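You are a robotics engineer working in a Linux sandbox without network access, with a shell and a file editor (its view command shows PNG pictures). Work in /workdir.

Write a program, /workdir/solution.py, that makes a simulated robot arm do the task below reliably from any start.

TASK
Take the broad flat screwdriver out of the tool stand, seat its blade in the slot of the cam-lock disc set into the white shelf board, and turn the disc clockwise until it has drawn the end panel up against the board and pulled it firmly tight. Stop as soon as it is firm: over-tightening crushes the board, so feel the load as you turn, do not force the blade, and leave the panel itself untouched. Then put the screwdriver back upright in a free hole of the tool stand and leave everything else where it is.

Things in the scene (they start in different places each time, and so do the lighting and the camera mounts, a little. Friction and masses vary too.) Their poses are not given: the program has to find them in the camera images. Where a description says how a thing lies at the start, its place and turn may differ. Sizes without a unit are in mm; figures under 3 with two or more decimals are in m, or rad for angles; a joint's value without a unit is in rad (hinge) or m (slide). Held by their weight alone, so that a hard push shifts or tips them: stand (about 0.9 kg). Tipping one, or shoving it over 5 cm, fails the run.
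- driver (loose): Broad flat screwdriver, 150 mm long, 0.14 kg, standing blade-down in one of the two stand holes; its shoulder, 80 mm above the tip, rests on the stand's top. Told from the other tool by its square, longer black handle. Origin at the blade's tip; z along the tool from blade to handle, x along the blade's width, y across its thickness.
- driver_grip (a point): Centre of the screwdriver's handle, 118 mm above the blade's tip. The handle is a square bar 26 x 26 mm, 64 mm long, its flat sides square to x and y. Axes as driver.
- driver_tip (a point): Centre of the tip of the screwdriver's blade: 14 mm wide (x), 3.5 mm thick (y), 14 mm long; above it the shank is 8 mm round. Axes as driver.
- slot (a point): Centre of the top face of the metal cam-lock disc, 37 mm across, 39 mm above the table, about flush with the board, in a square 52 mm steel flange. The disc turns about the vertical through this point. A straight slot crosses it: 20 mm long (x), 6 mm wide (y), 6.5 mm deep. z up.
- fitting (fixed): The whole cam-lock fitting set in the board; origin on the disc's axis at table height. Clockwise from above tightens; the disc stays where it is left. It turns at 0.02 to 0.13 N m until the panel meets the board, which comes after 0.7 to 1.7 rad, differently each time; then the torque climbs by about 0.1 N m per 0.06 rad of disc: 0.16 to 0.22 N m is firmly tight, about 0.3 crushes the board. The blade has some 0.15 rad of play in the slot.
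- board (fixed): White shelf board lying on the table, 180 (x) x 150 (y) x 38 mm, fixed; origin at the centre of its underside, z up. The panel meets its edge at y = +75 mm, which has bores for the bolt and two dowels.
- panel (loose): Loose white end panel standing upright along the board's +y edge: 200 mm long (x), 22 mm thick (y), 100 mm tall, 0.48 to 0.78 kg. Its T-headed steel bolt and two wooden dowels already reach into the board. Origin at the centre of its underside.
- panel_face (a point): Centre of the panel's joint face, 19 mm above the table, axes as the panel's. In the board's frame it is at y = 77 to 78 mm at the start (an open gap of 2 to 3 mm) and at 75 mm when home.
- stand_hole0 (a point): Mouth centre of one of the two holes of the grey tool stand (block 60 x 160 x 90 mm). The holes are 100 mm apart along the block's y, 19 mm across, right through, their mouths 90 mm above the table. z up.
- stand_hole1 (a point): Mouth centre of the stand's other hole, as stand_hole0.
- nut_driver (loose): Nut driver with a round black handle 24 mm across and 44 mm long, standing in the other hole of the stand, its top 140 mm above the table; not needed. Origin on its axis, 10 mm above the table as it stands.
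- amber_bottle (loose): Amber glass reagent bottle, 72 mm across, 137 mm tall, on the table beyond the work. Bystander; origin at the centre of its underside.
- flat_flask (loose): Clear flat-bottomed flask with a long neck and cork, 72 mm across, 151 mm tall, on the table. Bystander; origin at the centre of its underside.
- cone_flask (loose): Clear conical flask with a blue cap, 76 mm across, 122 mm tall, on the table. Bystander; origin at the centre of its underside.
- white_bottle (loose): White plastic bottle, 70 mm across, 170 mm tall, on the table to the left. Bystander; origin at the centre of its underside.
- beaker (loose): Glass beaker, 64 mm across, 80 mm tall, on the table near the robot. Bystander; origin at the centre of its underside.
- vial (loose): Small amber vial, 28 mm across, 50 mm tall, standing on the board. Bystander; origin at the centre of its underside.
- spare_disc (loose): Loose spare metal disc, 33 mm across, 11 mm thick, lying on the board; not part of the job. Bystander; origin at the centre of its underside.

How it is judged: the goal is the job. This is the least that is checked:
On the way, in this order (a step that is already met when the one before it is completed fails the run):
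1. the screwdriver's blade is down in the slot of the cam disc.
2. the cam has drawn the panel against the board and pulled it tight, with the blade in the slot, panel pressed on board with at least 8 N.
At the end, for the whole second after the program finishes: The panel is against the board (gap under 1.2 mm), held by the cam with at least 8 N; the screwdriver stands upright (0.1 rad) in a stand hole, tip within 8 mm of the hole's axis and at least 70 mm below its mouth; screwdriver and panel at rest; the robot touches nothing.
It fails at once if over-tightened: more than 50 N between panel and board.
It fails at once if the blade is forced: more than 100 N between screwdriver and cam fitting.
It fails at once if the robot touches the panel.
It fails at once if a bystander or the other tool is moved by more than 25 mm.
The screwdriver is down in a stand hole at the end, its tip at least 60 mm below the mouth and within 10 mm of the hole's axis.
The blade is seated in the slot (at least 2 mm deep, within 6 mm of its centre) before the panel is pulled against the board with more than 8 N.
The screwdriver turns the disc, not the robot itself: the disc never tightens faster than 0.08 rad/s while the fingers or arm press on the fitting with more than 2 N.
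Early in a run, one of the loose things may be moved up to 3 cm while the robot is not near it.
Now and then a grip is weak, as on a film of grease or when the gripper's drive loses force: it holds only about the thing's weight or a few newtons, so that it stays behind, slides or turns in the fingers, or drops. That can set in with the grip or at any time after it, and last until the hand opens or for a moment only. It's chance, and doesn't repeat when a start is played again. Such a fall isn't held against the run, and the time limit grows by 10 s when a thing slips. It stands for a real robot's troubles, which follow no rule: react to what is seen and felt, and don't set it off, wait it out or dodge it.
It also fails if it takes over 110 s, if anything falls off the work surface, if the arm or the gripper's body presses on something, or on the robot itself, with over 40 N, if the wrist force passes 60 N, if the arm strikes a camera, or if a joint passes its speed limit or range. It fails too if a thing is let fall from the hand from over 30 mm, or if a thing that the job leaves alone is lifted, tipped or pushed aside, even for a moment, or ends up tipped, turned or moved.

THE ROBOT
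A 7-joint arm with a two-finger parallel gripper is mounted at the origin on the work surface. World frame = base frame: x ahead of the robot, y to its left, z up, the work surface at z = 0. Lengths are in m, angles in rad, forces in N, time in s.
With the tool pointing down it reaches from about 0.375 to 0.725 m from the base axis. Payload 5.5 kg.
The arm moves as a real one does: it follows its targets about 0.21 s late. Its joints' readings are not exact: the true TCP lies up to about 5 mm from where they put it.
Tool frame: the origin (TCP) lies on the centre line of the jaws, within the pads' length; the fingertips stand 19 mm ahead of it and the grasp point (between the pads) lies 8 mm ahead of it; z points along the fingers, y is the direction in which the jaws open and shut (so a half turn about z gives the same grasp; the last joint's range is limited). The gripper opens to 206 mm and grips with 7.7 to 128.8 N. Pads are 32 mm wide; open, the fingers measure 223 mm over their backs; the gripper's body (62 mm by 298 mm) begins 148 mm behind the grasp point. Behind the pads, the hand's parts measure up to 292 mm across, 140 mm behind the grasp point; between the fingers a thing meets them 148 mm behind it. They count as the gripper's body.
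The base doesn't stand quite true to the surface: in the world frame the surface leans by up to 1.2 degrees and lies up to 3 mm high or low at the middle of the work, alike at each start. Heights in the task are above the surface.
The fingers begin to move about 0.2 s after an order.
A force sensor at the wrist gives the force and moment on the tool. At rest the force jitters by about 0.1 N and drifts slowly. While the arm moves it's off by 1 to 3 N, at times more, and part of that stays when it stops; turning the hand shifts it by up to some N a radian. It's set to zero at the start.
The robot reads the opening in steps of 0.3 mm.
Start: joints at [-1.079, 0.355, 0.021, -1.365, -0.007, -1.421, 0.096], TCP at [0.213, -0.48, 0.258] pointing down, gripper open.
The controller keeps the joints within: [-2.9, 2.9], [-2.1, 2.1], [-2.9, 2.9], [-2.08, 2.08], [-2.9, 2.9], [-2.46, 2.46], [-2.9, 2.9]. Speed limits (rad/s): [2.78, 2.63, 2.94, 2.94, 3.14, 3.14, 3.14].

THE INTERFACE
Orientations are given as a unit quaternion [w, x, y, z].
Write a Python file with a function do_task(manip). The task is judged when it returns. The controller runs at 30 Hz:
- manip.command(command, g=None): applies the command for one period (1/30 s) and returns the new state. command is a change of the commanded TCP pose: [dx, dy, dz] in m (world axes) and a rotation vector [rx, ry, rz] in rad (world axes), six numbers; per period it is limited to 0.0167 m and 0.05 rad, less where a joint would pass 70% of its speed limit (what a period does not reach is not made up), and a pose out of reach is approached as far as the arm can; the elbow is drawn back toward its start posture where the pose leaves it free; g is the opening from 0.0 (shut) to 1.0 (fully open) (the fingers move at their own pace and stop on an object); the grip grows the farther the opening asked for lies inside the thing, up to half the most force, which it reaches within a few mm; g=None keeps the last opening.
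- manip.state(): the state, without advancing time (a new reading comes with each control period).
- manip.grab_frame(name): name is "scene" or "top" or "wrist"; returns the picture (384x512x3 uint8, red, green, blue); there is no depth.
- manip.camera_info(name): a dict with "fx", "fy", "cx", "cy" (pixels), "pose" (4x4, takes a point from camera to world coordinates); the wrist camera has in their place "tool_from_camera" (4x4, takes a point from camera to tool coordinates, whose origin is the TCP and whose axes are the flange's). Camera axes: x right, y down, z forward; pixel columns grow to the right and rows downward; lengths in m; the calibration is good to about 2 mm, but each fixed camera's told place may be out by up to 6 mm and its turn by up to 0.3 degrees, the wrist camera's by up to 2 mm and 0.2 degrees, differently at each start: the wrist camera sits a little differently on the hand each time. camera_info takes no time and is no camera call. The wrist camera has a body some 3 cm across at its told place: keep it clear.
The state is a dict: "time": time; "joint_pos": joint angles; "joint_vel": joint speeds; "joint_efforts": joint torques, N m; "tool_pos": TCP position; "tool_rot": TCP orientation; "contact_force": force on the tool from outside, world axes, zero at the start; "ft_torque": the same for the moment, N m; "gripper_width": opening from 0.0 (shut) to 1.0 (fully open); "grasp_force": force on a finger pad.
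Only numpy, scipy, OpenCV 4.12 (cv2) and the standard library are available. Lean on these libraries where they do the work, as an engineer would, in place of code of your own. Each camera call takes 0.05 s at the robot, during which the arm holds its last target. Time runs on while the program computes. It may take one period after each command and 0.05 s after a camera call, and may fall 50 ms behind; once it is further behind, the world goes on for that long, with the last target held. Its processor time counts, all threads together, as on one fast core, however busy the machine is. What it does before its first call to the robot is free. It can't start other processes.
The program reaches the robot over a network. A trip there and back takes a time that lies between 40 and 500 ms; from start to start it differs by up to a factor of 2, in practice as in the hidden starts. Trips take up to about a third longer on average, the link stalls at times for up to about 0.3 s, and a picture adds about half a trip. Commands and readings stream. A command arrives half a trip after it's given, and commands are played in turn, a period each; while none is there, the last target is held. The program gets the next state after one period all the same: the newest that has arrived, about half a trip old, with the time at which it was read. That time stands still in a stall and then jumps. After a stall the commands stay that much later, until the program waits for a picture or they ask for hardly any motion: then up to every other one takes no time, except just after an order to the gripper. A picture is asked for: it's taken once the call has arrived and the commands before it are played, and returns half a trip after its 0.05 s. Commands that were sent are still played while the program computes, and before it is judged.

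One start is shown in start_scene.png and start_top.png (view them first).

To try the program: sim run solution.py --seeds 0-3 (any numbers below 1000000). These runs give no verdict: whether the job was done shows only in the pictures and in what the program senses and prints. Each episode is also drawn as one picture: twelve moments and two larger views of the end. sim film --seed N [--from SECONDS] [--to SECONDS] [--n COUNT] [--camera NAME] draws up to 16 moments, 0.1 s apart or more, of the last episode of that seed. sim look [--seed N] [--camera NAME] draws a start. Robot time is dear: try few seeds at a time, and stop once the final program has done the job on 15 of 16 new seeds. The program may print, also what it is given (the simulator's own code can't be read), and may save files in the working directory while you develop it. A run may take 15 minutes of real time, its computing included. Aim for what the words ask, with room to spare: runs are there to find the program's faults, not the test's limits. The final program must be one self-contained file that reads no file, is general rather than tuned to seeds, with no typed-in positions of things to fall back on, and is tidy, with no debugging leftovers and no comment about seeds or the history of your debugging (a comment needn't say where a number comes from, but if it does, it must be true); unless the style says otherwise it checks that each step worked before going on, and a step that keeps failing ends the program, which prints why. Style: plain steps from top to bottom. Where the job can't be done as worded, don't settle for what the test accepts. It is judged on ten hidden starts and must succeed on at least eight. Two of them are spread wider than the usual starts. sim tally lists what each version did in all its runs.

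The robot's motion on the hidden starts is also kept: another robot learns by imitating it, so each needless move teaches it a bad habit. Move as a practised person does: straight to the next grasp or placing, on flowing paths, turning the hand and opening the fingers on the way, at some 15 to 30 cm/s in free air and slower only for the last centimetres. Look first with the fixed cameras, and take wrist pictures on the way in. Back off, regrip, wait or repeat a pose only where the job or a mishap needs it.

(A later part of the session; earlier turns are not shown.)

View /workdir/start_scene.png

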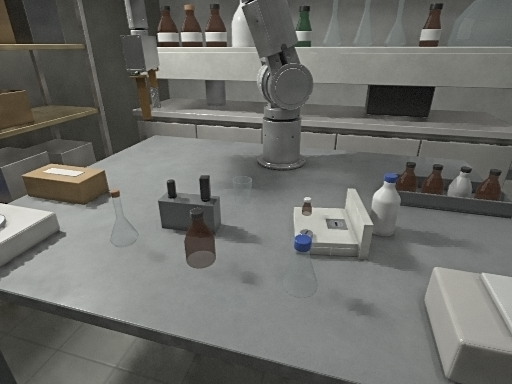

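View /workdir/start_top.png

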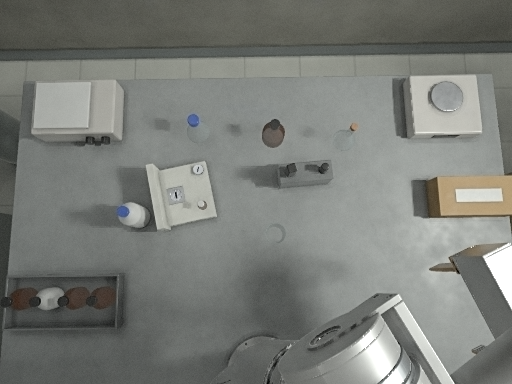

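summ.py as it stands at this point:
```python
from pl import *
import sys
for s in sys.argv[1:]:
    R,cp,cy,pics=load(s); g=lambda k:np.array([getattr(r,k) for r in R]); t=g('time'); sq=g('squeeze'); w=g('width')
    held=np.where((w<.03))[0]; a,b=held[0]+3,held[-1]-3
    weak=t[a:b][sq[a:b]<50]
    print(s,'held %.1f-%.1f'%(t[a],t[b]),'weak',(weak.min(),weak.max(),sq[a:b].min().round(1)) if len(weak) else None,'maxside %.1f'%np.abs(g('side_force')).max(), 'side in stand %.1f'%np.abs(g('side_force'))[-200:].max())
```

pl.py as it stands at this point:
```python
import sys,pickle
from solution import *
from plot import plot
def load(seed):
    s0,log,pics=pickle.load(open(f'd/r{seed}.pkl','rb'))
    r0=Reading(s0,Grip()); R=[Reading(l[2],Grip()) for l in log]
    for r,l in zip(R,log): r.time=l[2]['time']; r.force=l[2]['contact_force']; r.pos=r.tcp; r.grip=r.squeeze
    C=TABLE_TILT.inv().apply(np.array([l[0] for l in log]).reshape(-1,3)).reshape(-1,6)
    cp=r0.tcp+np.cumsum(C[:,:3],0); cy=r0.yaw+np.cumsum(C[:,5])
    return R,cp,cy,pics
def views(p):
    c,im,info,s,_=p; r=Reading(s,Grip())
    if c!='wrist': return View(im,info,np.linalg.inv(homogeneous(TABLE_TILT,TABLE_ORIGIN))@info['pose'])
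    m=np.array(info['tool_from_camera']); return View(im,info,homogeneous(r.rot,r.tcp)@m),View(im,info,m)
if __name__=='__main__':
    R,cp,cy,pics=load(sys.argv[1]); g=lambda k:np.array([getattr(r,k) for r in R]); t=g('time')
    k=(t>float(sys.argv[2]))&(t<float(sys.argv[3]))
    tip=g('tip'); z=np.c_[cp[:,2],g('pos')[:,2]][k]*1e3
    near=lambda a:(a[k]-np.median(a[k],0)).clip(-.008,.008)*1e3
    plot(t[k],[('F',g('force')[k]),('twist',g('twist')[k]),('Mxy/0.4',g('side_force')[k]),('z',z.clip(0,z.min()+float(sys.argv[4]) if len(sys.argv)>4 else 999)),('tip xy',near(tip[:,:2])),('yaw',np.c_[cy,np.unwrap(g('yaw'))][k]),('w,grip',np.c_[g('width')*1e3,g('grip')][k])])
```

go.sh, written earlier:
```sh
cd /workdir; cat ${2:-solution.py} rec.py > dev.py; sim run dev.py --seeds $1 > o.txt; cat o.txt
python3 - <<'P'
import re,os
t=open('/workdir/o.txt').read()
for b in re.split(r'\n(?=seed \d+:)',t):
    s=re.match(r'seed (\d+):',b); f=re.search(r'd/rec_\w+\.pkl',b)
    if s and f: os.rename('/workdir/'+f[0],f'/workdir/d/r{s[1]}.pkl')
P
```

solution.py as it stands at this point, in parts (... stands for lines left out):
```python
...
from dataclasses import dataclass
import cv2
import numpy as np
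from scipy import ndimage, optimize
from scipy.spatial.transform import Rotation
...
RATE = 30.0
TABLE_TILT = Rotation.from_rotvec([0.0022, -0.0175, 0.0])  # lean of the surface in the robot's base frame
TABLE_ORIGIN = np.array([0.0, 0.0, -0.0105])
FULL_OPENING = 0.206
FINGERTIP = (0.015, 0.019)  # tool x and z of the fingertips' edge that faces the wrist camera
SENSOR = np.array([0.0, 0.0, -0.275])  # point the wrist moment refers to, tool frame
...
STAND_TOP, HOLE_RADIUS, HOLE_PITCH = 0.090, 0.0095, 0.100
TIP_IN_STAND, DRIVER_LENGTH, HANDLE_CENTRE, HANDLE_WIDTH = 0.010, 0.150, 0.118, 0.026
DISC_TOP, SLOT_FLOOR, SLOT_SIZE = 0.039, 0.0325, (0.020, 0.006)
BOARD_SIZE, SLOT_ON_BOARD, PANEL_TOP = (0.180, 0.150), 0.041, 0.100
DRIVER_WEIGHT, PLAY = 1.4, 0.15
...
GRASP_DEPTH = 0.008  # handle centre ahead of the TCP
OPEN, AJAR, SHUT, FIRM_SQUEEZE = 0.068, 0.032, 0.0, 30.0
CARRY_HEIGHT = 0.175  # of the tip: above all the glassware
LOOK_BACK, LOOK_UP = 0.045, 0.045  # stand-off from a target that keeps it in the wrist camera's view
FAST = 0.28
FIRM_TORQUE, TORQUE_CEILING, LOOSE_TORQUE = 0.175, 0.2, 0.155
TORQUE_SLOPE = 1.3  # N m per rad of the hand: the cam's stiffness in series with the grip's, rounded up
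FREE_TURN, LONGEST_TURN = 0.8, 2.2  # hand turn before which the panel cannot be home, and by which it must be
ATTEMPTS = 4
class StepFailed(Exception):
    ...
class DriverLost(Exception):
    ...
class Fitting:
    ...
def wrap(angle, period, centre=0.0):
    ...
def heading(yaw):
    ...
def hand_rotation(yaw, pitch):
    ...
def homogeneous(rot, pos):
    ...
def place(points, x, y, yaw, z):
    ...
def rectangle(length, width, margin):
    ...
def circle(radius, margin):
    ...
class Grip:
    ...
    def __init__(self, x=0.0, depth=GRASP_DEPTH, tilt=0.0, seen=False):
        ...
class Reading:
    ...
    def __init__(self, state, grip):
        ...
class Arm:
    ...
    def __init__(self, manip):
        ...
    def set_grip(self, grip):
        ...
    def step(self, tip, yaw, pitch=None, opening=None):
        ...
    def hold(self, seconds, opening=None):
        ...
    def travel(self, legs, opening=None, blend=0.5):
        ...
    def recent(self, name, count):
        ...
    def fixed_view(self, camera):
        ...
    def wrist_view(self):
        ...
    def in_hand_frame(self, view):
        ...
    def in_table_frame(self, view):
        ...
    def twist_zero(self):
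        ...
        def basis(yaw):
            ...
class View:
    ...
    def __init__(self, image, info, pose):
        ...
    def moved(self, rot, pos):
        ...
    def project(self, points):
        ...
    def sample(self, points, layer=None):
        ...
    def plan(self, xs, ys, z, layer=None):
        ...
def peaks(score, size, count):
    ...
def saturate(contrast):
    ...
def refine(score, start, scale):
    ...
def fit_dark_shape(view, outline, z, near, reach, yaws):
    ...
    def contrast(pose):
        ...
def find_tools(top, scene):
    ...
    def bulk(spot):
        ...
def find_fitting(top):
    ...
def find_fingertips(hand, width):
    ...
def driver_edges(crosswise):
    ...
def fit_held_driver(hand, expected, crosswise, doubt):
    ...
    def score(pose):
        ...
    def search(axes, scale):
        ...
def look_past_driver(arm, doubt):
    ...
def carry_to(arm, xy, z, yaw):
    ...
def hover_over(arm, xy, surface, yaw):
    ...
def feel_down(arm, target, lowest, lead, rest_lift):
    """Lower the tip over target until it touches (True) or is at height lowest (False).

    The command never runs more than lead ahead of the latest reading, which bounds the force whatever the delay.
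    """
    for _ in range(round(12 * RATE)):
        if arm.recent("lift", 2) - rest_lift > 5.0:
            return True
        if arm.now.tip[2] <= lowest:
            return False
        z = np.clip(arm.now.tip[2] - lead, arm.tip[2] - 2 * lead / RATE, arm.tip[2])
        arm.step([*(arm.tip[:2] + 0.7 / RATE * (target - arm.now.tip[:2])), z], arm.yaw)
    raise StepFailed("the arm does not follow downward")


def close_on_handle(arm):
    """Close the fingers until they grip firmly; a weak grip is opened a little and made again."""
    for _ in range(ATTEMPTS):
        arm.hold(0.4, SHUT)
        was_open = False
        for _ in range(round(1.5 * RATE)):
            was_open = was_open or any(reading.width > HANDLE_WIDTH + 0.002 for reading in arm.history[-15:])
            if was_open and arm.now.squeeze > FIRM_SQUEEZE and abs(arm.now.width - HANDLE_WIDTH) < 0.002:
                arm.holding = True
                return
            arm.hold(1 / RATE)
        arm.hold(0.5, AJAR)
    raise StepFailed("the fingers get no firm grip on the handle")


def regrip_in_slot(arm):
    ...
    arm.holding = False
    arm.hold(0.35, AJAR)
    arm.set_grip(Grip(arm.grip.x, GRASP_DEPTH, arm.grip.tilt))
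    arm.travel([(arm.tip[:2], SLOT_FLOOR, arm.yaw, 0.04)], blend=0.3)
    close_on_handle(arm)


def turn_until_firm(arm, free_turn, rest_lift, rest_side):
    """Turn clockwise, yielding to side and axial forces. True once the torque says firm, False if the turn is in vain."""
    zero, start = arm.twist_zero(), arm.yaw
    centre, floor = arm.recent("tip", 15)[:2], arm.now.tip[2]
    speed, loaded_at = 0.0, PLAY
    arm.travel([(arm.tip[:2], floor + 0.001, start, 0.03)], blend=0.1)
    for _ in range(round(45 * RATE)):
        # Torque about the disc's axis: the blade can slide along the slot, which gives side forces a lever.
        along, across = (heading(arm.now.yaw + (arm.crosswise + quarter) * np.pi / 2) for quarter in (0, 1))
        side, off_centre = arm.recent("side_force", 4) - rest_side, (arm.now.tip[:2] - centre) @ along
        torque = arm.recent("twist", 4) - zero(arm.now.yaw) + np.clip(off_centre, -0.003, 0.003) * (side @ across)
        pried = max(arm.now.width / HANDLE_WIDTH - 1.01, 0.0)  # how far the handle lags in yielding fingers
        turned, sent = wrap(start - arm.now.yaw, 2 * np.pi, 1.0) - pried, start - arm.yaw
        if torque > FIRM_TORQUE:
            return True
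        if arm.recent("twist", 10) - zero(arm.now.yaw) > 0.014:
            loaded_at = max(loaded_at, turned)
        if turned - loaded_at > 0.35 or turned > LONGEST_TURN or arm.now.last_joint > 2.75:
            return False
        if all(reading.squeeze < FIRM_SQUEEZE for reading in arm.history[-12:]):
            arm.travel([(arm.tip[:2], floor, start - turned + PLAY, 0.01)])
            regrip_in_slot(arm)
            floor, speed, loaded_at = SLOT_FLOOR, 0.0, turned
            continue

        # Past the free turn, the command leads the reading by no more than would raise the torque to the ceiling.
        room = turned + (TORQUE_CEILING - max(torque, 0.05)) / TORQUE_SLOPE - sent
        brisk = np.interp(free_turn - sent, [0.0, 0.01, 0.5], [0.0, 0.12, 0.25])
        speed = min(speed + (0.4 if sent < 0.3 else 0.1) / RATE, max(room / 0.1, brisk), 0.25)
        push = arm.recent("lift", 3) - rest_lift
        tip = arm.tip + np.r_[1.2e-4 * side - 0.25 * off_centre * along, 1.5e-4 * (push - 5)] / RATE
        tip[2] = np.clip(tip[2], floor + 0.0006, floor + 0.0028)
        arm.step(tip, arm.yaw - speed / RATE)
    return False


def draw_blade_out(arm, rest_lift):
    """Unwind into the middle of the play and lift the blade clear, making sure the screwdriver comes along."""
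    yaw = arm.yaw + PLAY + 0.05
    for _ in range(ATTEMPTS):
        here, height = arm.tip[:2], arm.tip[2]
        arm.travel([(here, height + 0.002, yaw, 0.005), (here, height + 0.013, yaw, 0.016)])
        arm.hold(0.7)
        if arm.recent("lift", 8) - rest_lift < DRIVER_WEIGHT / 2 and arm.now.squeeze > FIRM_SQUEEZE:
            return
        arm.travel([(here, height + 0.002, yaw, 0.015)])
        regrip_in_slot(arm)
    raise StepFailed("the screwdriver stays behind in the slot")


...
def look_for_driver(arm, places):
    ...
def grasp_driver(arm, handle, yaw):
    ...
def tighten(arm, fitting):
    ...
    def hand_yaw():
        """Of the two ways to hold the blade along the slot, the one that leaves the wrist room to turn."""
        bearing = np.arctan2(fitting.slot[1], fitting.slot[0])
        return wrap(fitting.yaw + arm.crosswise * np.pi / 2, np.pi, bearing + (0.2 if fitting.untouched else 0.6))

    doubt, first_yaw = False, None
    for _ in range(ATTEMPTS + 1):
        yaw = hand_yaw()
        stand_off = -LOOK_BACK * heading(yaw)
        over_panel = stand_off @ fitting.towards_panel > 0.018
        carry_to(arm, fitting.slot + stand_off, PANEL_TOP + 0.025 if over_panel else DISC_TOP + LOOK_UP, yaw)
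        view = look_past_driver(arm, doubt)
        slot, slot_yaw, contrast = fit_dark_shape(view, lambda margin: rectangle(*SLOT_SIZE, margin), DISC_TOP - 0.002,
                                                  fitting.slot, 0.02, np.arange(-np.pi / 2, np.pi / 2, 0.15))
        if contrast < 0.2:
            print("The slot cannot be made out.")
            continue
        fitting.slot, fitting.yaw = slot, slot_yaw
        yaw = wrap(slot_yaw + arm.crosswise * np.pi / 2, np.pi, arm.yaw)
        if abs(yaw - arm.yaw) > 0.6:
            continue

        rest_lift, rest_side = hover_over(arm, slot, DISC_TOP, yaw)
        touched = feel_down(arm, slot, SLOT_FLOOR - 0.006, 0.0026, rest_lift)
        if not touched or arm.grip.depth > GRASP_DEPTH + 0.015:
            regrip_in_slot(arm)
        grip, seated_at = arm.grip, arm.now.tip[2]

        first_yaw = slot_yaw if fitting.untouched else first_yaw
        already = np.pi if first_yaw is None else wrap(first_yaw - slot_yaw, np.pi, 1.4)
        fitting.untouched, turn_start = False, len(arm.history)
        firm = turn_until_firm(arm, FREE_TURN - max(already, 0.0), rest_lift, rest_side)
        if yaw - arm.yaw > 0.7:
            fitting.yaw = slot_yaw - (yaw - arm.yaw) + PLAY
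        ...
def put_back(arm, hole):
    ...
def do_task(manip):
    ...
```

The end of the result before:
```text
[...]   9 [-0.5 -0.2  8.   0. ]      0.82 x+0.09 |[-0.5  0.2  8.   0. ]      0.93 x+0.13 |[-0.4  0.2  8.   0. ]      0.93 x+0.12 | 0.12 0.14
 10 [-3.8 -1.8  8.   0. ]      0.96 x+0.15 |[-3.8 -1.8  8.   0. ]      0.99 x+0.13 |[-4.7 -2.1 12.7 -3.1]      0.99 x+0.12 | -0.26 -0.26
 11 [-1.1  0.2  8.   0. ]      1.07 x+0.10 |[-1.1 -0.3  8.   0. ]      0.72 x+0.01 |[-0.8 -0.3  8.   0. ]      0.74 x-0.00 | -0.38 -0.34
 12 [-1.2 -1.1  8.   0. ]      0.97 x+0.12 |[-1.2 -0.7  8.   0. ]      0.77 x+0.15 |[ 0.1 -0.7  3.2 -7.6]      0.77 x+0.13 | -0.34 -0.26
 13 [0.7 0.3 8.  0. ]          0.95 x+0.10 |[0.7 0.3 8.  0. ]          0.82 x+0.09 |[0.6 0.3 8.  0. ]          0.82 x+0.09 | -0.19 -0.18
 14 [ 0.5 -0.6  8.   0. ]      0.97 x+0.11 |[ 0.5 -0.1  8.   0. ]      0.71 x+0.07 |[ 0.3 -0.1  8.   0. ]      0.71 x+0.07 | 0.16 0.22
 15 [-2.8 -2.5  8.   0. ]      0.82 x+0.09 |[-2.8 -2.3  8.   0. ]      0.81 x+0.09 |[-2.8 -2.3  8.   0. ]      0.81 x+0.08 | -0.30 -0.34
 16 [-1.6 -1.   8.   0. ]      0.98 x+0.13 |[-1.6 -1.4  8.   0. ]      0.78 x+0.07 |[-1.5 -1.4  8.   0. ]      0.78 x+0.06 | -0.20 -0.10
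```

```bash
cd /workdir; python3 - <<'E'
s=open('/workdir/solution.py').read()
s=s.replace('''        was_open = False
''','').replace('''            was_open = was_open or any(reading.width > HANDLE_WIDTH + 0.002 for reading in arm.history[-15:])
''','').replace("if was_open and arm.now","if arm.now")
open('/workdir/solution.py','w').write(s)
E
cat > fault.py <<'E'

# ---- injected faults (development only)
_real=do_task; _ph={'n':0}
class _Faulty:
    def __init__(s,m): s.m=m; s.mode=None; s.done=set(); s.k=0; s.g=1
    def __getattr__(s,n): return getattr(s.m,n)
    def once(s,f):
        if f in FAULTS and f not in s.done: s.done.add(f); s.mode=f; s.k=0; print('  ! fault',f,s.m.state()['time']); return True
    def command(s,c,g=None):
        st=s.m.state(); z=st['tool_pos'][2]; s.k+=1; _ph['n']+=1
        if g is not None:
            s.g=g
            if g==0: s.once('behind')
            elif g>.14: s.mode=None
        g=s.g
        if s.g==0 and z>.28 and st['gripper_width']>.1 and s.mode is None and c[2]==0 or s.g==0 and z>.295 and st['gripper_width']>.1 and s.mode is None: s.once('slide2' if _ph.get('at')=='put_back' else 'slide')
        if _ph.get('at')=='turn_until_firm' and _ph['n']==150: s.once('weak')
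        if _ph.get('at')=='draw_blade_out': s.once('stay')
        if s.mode=='behind':
            g=.13
            if z>.19 and st['gripper_width']<.14: s.mode=None
        if s.mode in('slide','slide2'):
            g=.128
            if s.k>=SLIDE: s.mode=None
        if s.mode=='weak': g=.125
        if s.mode=='stay': g=.129
        st=dict(s.m.command(c,g))
        if s.mode in('behind','stay') and st['gripper_width']<.135: st['grasp_force']=64.
        return st
def _mark(name):
    f=globals()[name]
    def g(*a,**k): _ph.update(at=name,n=0); return f(*a,**k)
    globals()[name]=g
for _n in('turn_until_firm','draw_blade_out','put_back'): _mark(_n)
if 'cross' in FAULTS:
    _gd=grasp_driver
    def grasp_driver(arm,h,y): _gd(arm,h,y-np.pi/2)
if 'miss' in FAULTS:
    _fd=fit_dark_shape
    def fit_dark_shape(v,o,z,*a):
        r=_fd(v,o,z,*a)
        if abs(z-.037)<1e-4 and not _ph.get('missed'): _ph['missed']=1; return r[0]+[0,.003],r[1],r[2]
        return r
def do_task(m): _real(_Faulty(m))
E
cat > gf.sh <<'E'
cd /workdir; (cat solution.py; echo "FAULTS='$2'.split(); SLIDE=${3:-2}"; cat fault.py) > f.py; bash go.sh $1 f.py | grep -v -e drawn -e printed -e rec_
E
bash gf.sh 11 "behind slide"; bash gf.sh 12 "weak stay"; bash gf.sh 17 "cross"; bash gf.sh 18 "miss slide2"
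```

```text
seed 11: ran (57.61 s, 0.26 s of it while the program computed)
  peaks (forces smoothed over 0.04 s; joint_speed as a share of its limit): {'wrist_N': 38.55, 'joint_speed': 0.3}
      . fit_dark_shape z0.039 [0.509  0.0641] yaw -0.38 c 0.69 off 4.5
      . fit_dark_shape z0.160 [ 0.4913 -0.4449] yaw 0.23 c 0.49 off 1.3
      ! fault behind 5.9083
      ! fault slide 8.7083
    The screwdriver slipped out of the fingers.
      . fit_dark_shape z0.160 [ 0.4909 -0.4437] yaw 0.24 c 0.53 off 1.3
      . fit_held_driver False 1.15 [1.1 0.2 8.  0. ]
      . fit_held_driver True 1.00 [1.1 0.2 8.  0. ]
      . fit_dark_shape z0.037 [0.5177 0.0657] yaw -0.36 c 1.14 off 8.8
      . feel_down t=26.2 True [0.518  0.0656 0.0321]
      . turn_until_firm t=41.9 True yaw -2.22 j7 2.39
    Tightened to 0.20 N m.
      . fit_held_driver False 0.81 [ 1.1 -0.5  7.6  0. ]
      . fit_dark_shape z0.090 [ 0.4938 -0.4419] yaw 0.03 c 0.33 off 3.4
      . feel_down t=52.3 False [ 0.4939 -0.4421  0.089 ]
      . feel_down t=54.7 False [ 0.4939 -0.442   0.017 ]
1 run
seed 12: ran (55.4 s, 0.43 s of it while the program computed)
  peaks (forces smoothed over 0.04 s; joint_speed as a share of its limit): {'wrist_N': 35.39, 'joint_speed': 0.34}
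      . fit_dark_shape z0.039 [0.577  0.2472] yaw -0.34 c 0.75 off 1.8
      . fit_dark_shape z0.160 [ 0.6198 -0.1572] yaw 0.56 c 0.40 off 8.4
      . fit_held_driver False 0.94 [-2.3 -1.   8.   0. ]
      . fit_held_driver True 0.83 [-2.3 -1.   8.   0. ]
      . fit_dark_shape z0.037 [0.5797 0.2457] yaw -0.34 c 1.38 off 3.1
      . feel_down t=16.8 True [0.5795 0.2461 0.0331]
      ! fault weak 21.85
    Poor grip: gripping again in the slot.
    Poor grip: gripping again in the slot.
      . turn_until_firm t=35.6 True yaw -1.63 j7 2.11
      ! fault stay 35.5833
    Poor grip: gripping again in the slot.
    Tightened to 0.19 N m.
      . fit_held_driver False 0.67 [-4.9 -0.   8.   0. ]
      . fit_held_driver True 0.54 [-5.2 -0.4  8.   0. ]
      . fit_dark_shape z0.090 [ 0.6203 -0.1581] yaw -0.01 c 0.28 off 1.0
      . feel_down t=50.2 False [ 0.6203 -0.1583  0.0889]
      . feel_down t=52.5 False [ 0.6204 -0.1582  0.017 ]
1 run
seed 17: ran (56.46 s, 0.45 s of it while the program computed)
  peaks (forces smoothed over 0.04 s; joint_speed as a share of its limit): {'wrist_N': 32.57, 'joint_speed': 0.37}
      . fit_dark_shape z0.039 [0.5511 0.148 ] yaw -0.09 c 0.53 off 5.0
      . fit_dark_shape z0.160 [ 0.4074 -0.4179] yaw -0.62 c 0.61 off 4.6
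      . fit_held_driver False 0.95 [-0.7 -1.1  8.   0. ]
      . fit_held_driver True 1.10 [-0.8 -1.1  8.   0. ]
      . fit_dark_shape z0.037 [0.5601 0.1428] yaw -0.10 c 1.28 off 10.4
      . fit_held_driver True 1.11 [-0.8  0.   8.   0. ]
      . fit_dark_shape z0.037 [0.5604 0.1417] yaw -0.10 c 1.21 off 1.1
      . feel_down t=26.0 True [0.5598 0.1415 0.0319]
      . turn_until_firm t=39.3 True yaw -0.05 j7 0.35
    Tightened to 0.20 N m.
      . fit_held_driver True 1.08 [-0.8 -0.2  7.4  0. ]
      . fit_dark_shape z0.090 [ 0.4049 -0.4179] yaw 0.01 c 0.36 off 2.6
      . feel_down t=50.9 False [ 0.4049 -0.4185  0.0889]
      . feel_down t=53.4 False [ 0.4048 -0.4182  0.0165]
1 run
seed 18: stopped at 48.91 s: the force at the wrist passed 60 N (48.91 s, 0.55 s of it while the program computed)
  peaks (forces smoothed over 0.04 s; joint_speed as a share of its limit): {'wrist_N': 60.18, 'joint_speed': 0.24}
      . fit_dark_shape z0.039 [0.5981 0.1942] yaw -0.38 c 0.80 off 0.8
      . fit_dark_shape z0.160 [ 0.4995 -0.2657] yaw -0.36 c 0.57 off 11.5
      . fit_held_driver False 1.05 [ 3.9 -0.4  8.   0. ]
      . fit_held_driver True 0.93 [ 3.9 -0.4  8.   0. ]
      . fit_dark_shape z0.037 [0.6003 0.196 ] yaw -0.33 c 1.01 off 2.9
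      . feel_down t=15.7 True [0.6005 0.1972 0.0421]
      . turn_until_firm t=19.0 False yaw -0.96 j7 1.25
    Not firm yet: seating the blade again.
      . fit_held_driver False 1.06 [ 3.1 -0.1 11.4 -5.8]
      . fit_held_driver True 0.94 [3.9 0.  8.  0. ]
      . fit_dark_shape z0.037 [0.6001 0.1932] yaw -0.33 c 0.96 off 2.7
      . feel_down t=28.9 True [0.6    0.1934 0.0322]
      . turn_until_firm t=41.1 True yaw -1.88 j7 2.27
    Tightened to 0.22 N m.
      ! fault slide2 44.9833
      . fit_held_driver False 0.66 [   3.2   -0.3   10.9 -138.5]
      . fit_dark_shape z0.090 [ 0.5021 -0.266 ] yaw 0.06 c 0.39 off 2.7
1 run
```

```bash
cd /workdir; python3 summ.py 18 17; python3 pl.py 12 19 42 15; cp m.png m2.png; python3 - <<'E'
from pl import *
R,cp,cy,pics=load(18); w=[p for p in pics if p[0]=='wrist']
ks=sorted({p[-1] for p in w}); w=[[p for p in w if p[-1]==k][-1] for k in ks]
cv2.imwrite('m.png',np.hstack([cv2.resize(p[1][120:275,205:295],None,fx=4,fy=4,interpolation=cv2.INTER_CUBIC) for p in w])[...,::-1])
for r in R[-130::4]: print('%.2f'%r.time,r.tip.round(4),round(r.width*1e3,1),round(r.squeeze),r.force.round(1))
E
sim film --seed 18 --from 44.5 --to 49 --n 12
```

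View /workdir/m.png

View /workdir/m2.png

```text
18 held 7.3-48.6 weak (np.float64(8.8667), np.float64(45.7583), np.float64(0.0)) maxside 8.1 side in stand 8.1
17 held 8.9-54.0 weak None maxside 10.3 side in stand 0.3
42.98 [0.5992 0.1956 0.0452] 25.9 64 [ 0.8  0.8 -1.6]
43.21 [0.6011 0.1962 0.0481] 25.9 64 [ 0.7  0.6 -1.3]
43.32 [0.6009 0.196  0.0483] 25.9 64 [ 0.8  0.5 -1.4]
43.46 [0.6009 0.196  0.0484] 25.9 64 [ 0.9  0.5 -1.6]
43.57 [0.601  0.1961 0.0485] 25.9 64 [ 0.9  0.6 -1.5]
43.67 [0.6011 0.1961 0.0485] 25.9 64 [ 0.8  0.5 -1.4]
43.77 [0.6011 0.1961 0.0485] 25.9 64 [ 0.8  0.5 -1.4]
43.98 [0.6009 0.196  0.049 ] 25.9 64 [ 0.7  0.4 -1.9]
44.07 [0.601  0.196  0.0499] 25.9 64 [ 0.8  0.3 -1.5]
44.27 [0.5998 0.1956 0.0568] 25.9 64 [ 0.8  1.1 -2.7]
44.40 [0.6005 0.1957 0.0712] 25.9 64 [ 0.9  0.4 -2.5]
44.52 [0.6019 0.1963 0.0894] 25.9 64 [ 1.4 -0.5 -1.8]
44.63 [0.6017 0.1962 0.107 ] 25.9 64 [ 0.8  0.7 -2.7]
44.79 [0.6017 0.1949 0.138 ] 25.9 64 [ 1.9  1.1 -1.1]
44.92 [0.6025 0.1876 0.1609] 25.9 64 [1.1 3.  0.2]
45.05 [0.5997 0.1652 0.1747] 25.9 64 [2.8 2.1 0.3]
45.18 [0.5862 0.1296 0.1787] 25.9 64 [ 0.9  0.  -0.7]
45.27 [0.5801 0.1064 0.1794] 25.9 64 [ 0.5  0.4 -1.2]
45.46 [0.5677 0.0545 0.1801] 25.9 64 [ 0.5  0.9 -0.9]
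45.61 [0.558  0.0138 0.1802] 25.9 64 [ 1.2  0.2 -2. ]
45.73 [ 0.5505 -0.0179  0.1802] 26.1 0 [1.  0.9 0.2]
45.87 [ 0.5414 -0.0562  0.1801] 24.6 64 [-0.1  0.  -1.4]
45.98 [ 0.5345 -0.0856  0.1801] 24.6 64 [ 0.5  0.4 -1.4]
46.12 [ 0.5247 -0.1262  0.1804] 24.6 64 [ 2.2  0.9 -1.8]
46.27 [ 0.5131 -0.1657  0.1807] 24.6 64 [ 0.  -0.7 -0.6]
46.38 [ 0.5084 -0.1909  0.1782] 24.6 64 [-0.7 -1.2 -1.4]
46.53 [ 0.5084 -0.2129  0.1676] 24.6 64 [ 0.6 -0.9 -0.3]
48.01 [ 0.504  -0.2181  0.1368] 24.6 64 [ 0.8  0.7 -1.3]
48.12 [ 0.504  -0.2181  0.1368] 24.6 64 [ 0.7  0.6 -1.3]
48.28 [ 0.5039 -0.2182  0.1368] 24.6 64 [ 0.8  0.6 -1.3]
48.42 [ 0.504  -0.2185  0.1367] 24.6 64 [ 0.9  0.5 -1.5]
48.49 [ 0.5039 -0.2188  0.1367] 24.6 64 [ 0.7  0.6 -1.3]
48.69 [ 0.5041 -0.2224  0.1359] 24.6 64 [ 0.7  0.7 -1.2]
picture: /workdir/pics/part_0_18.png
```

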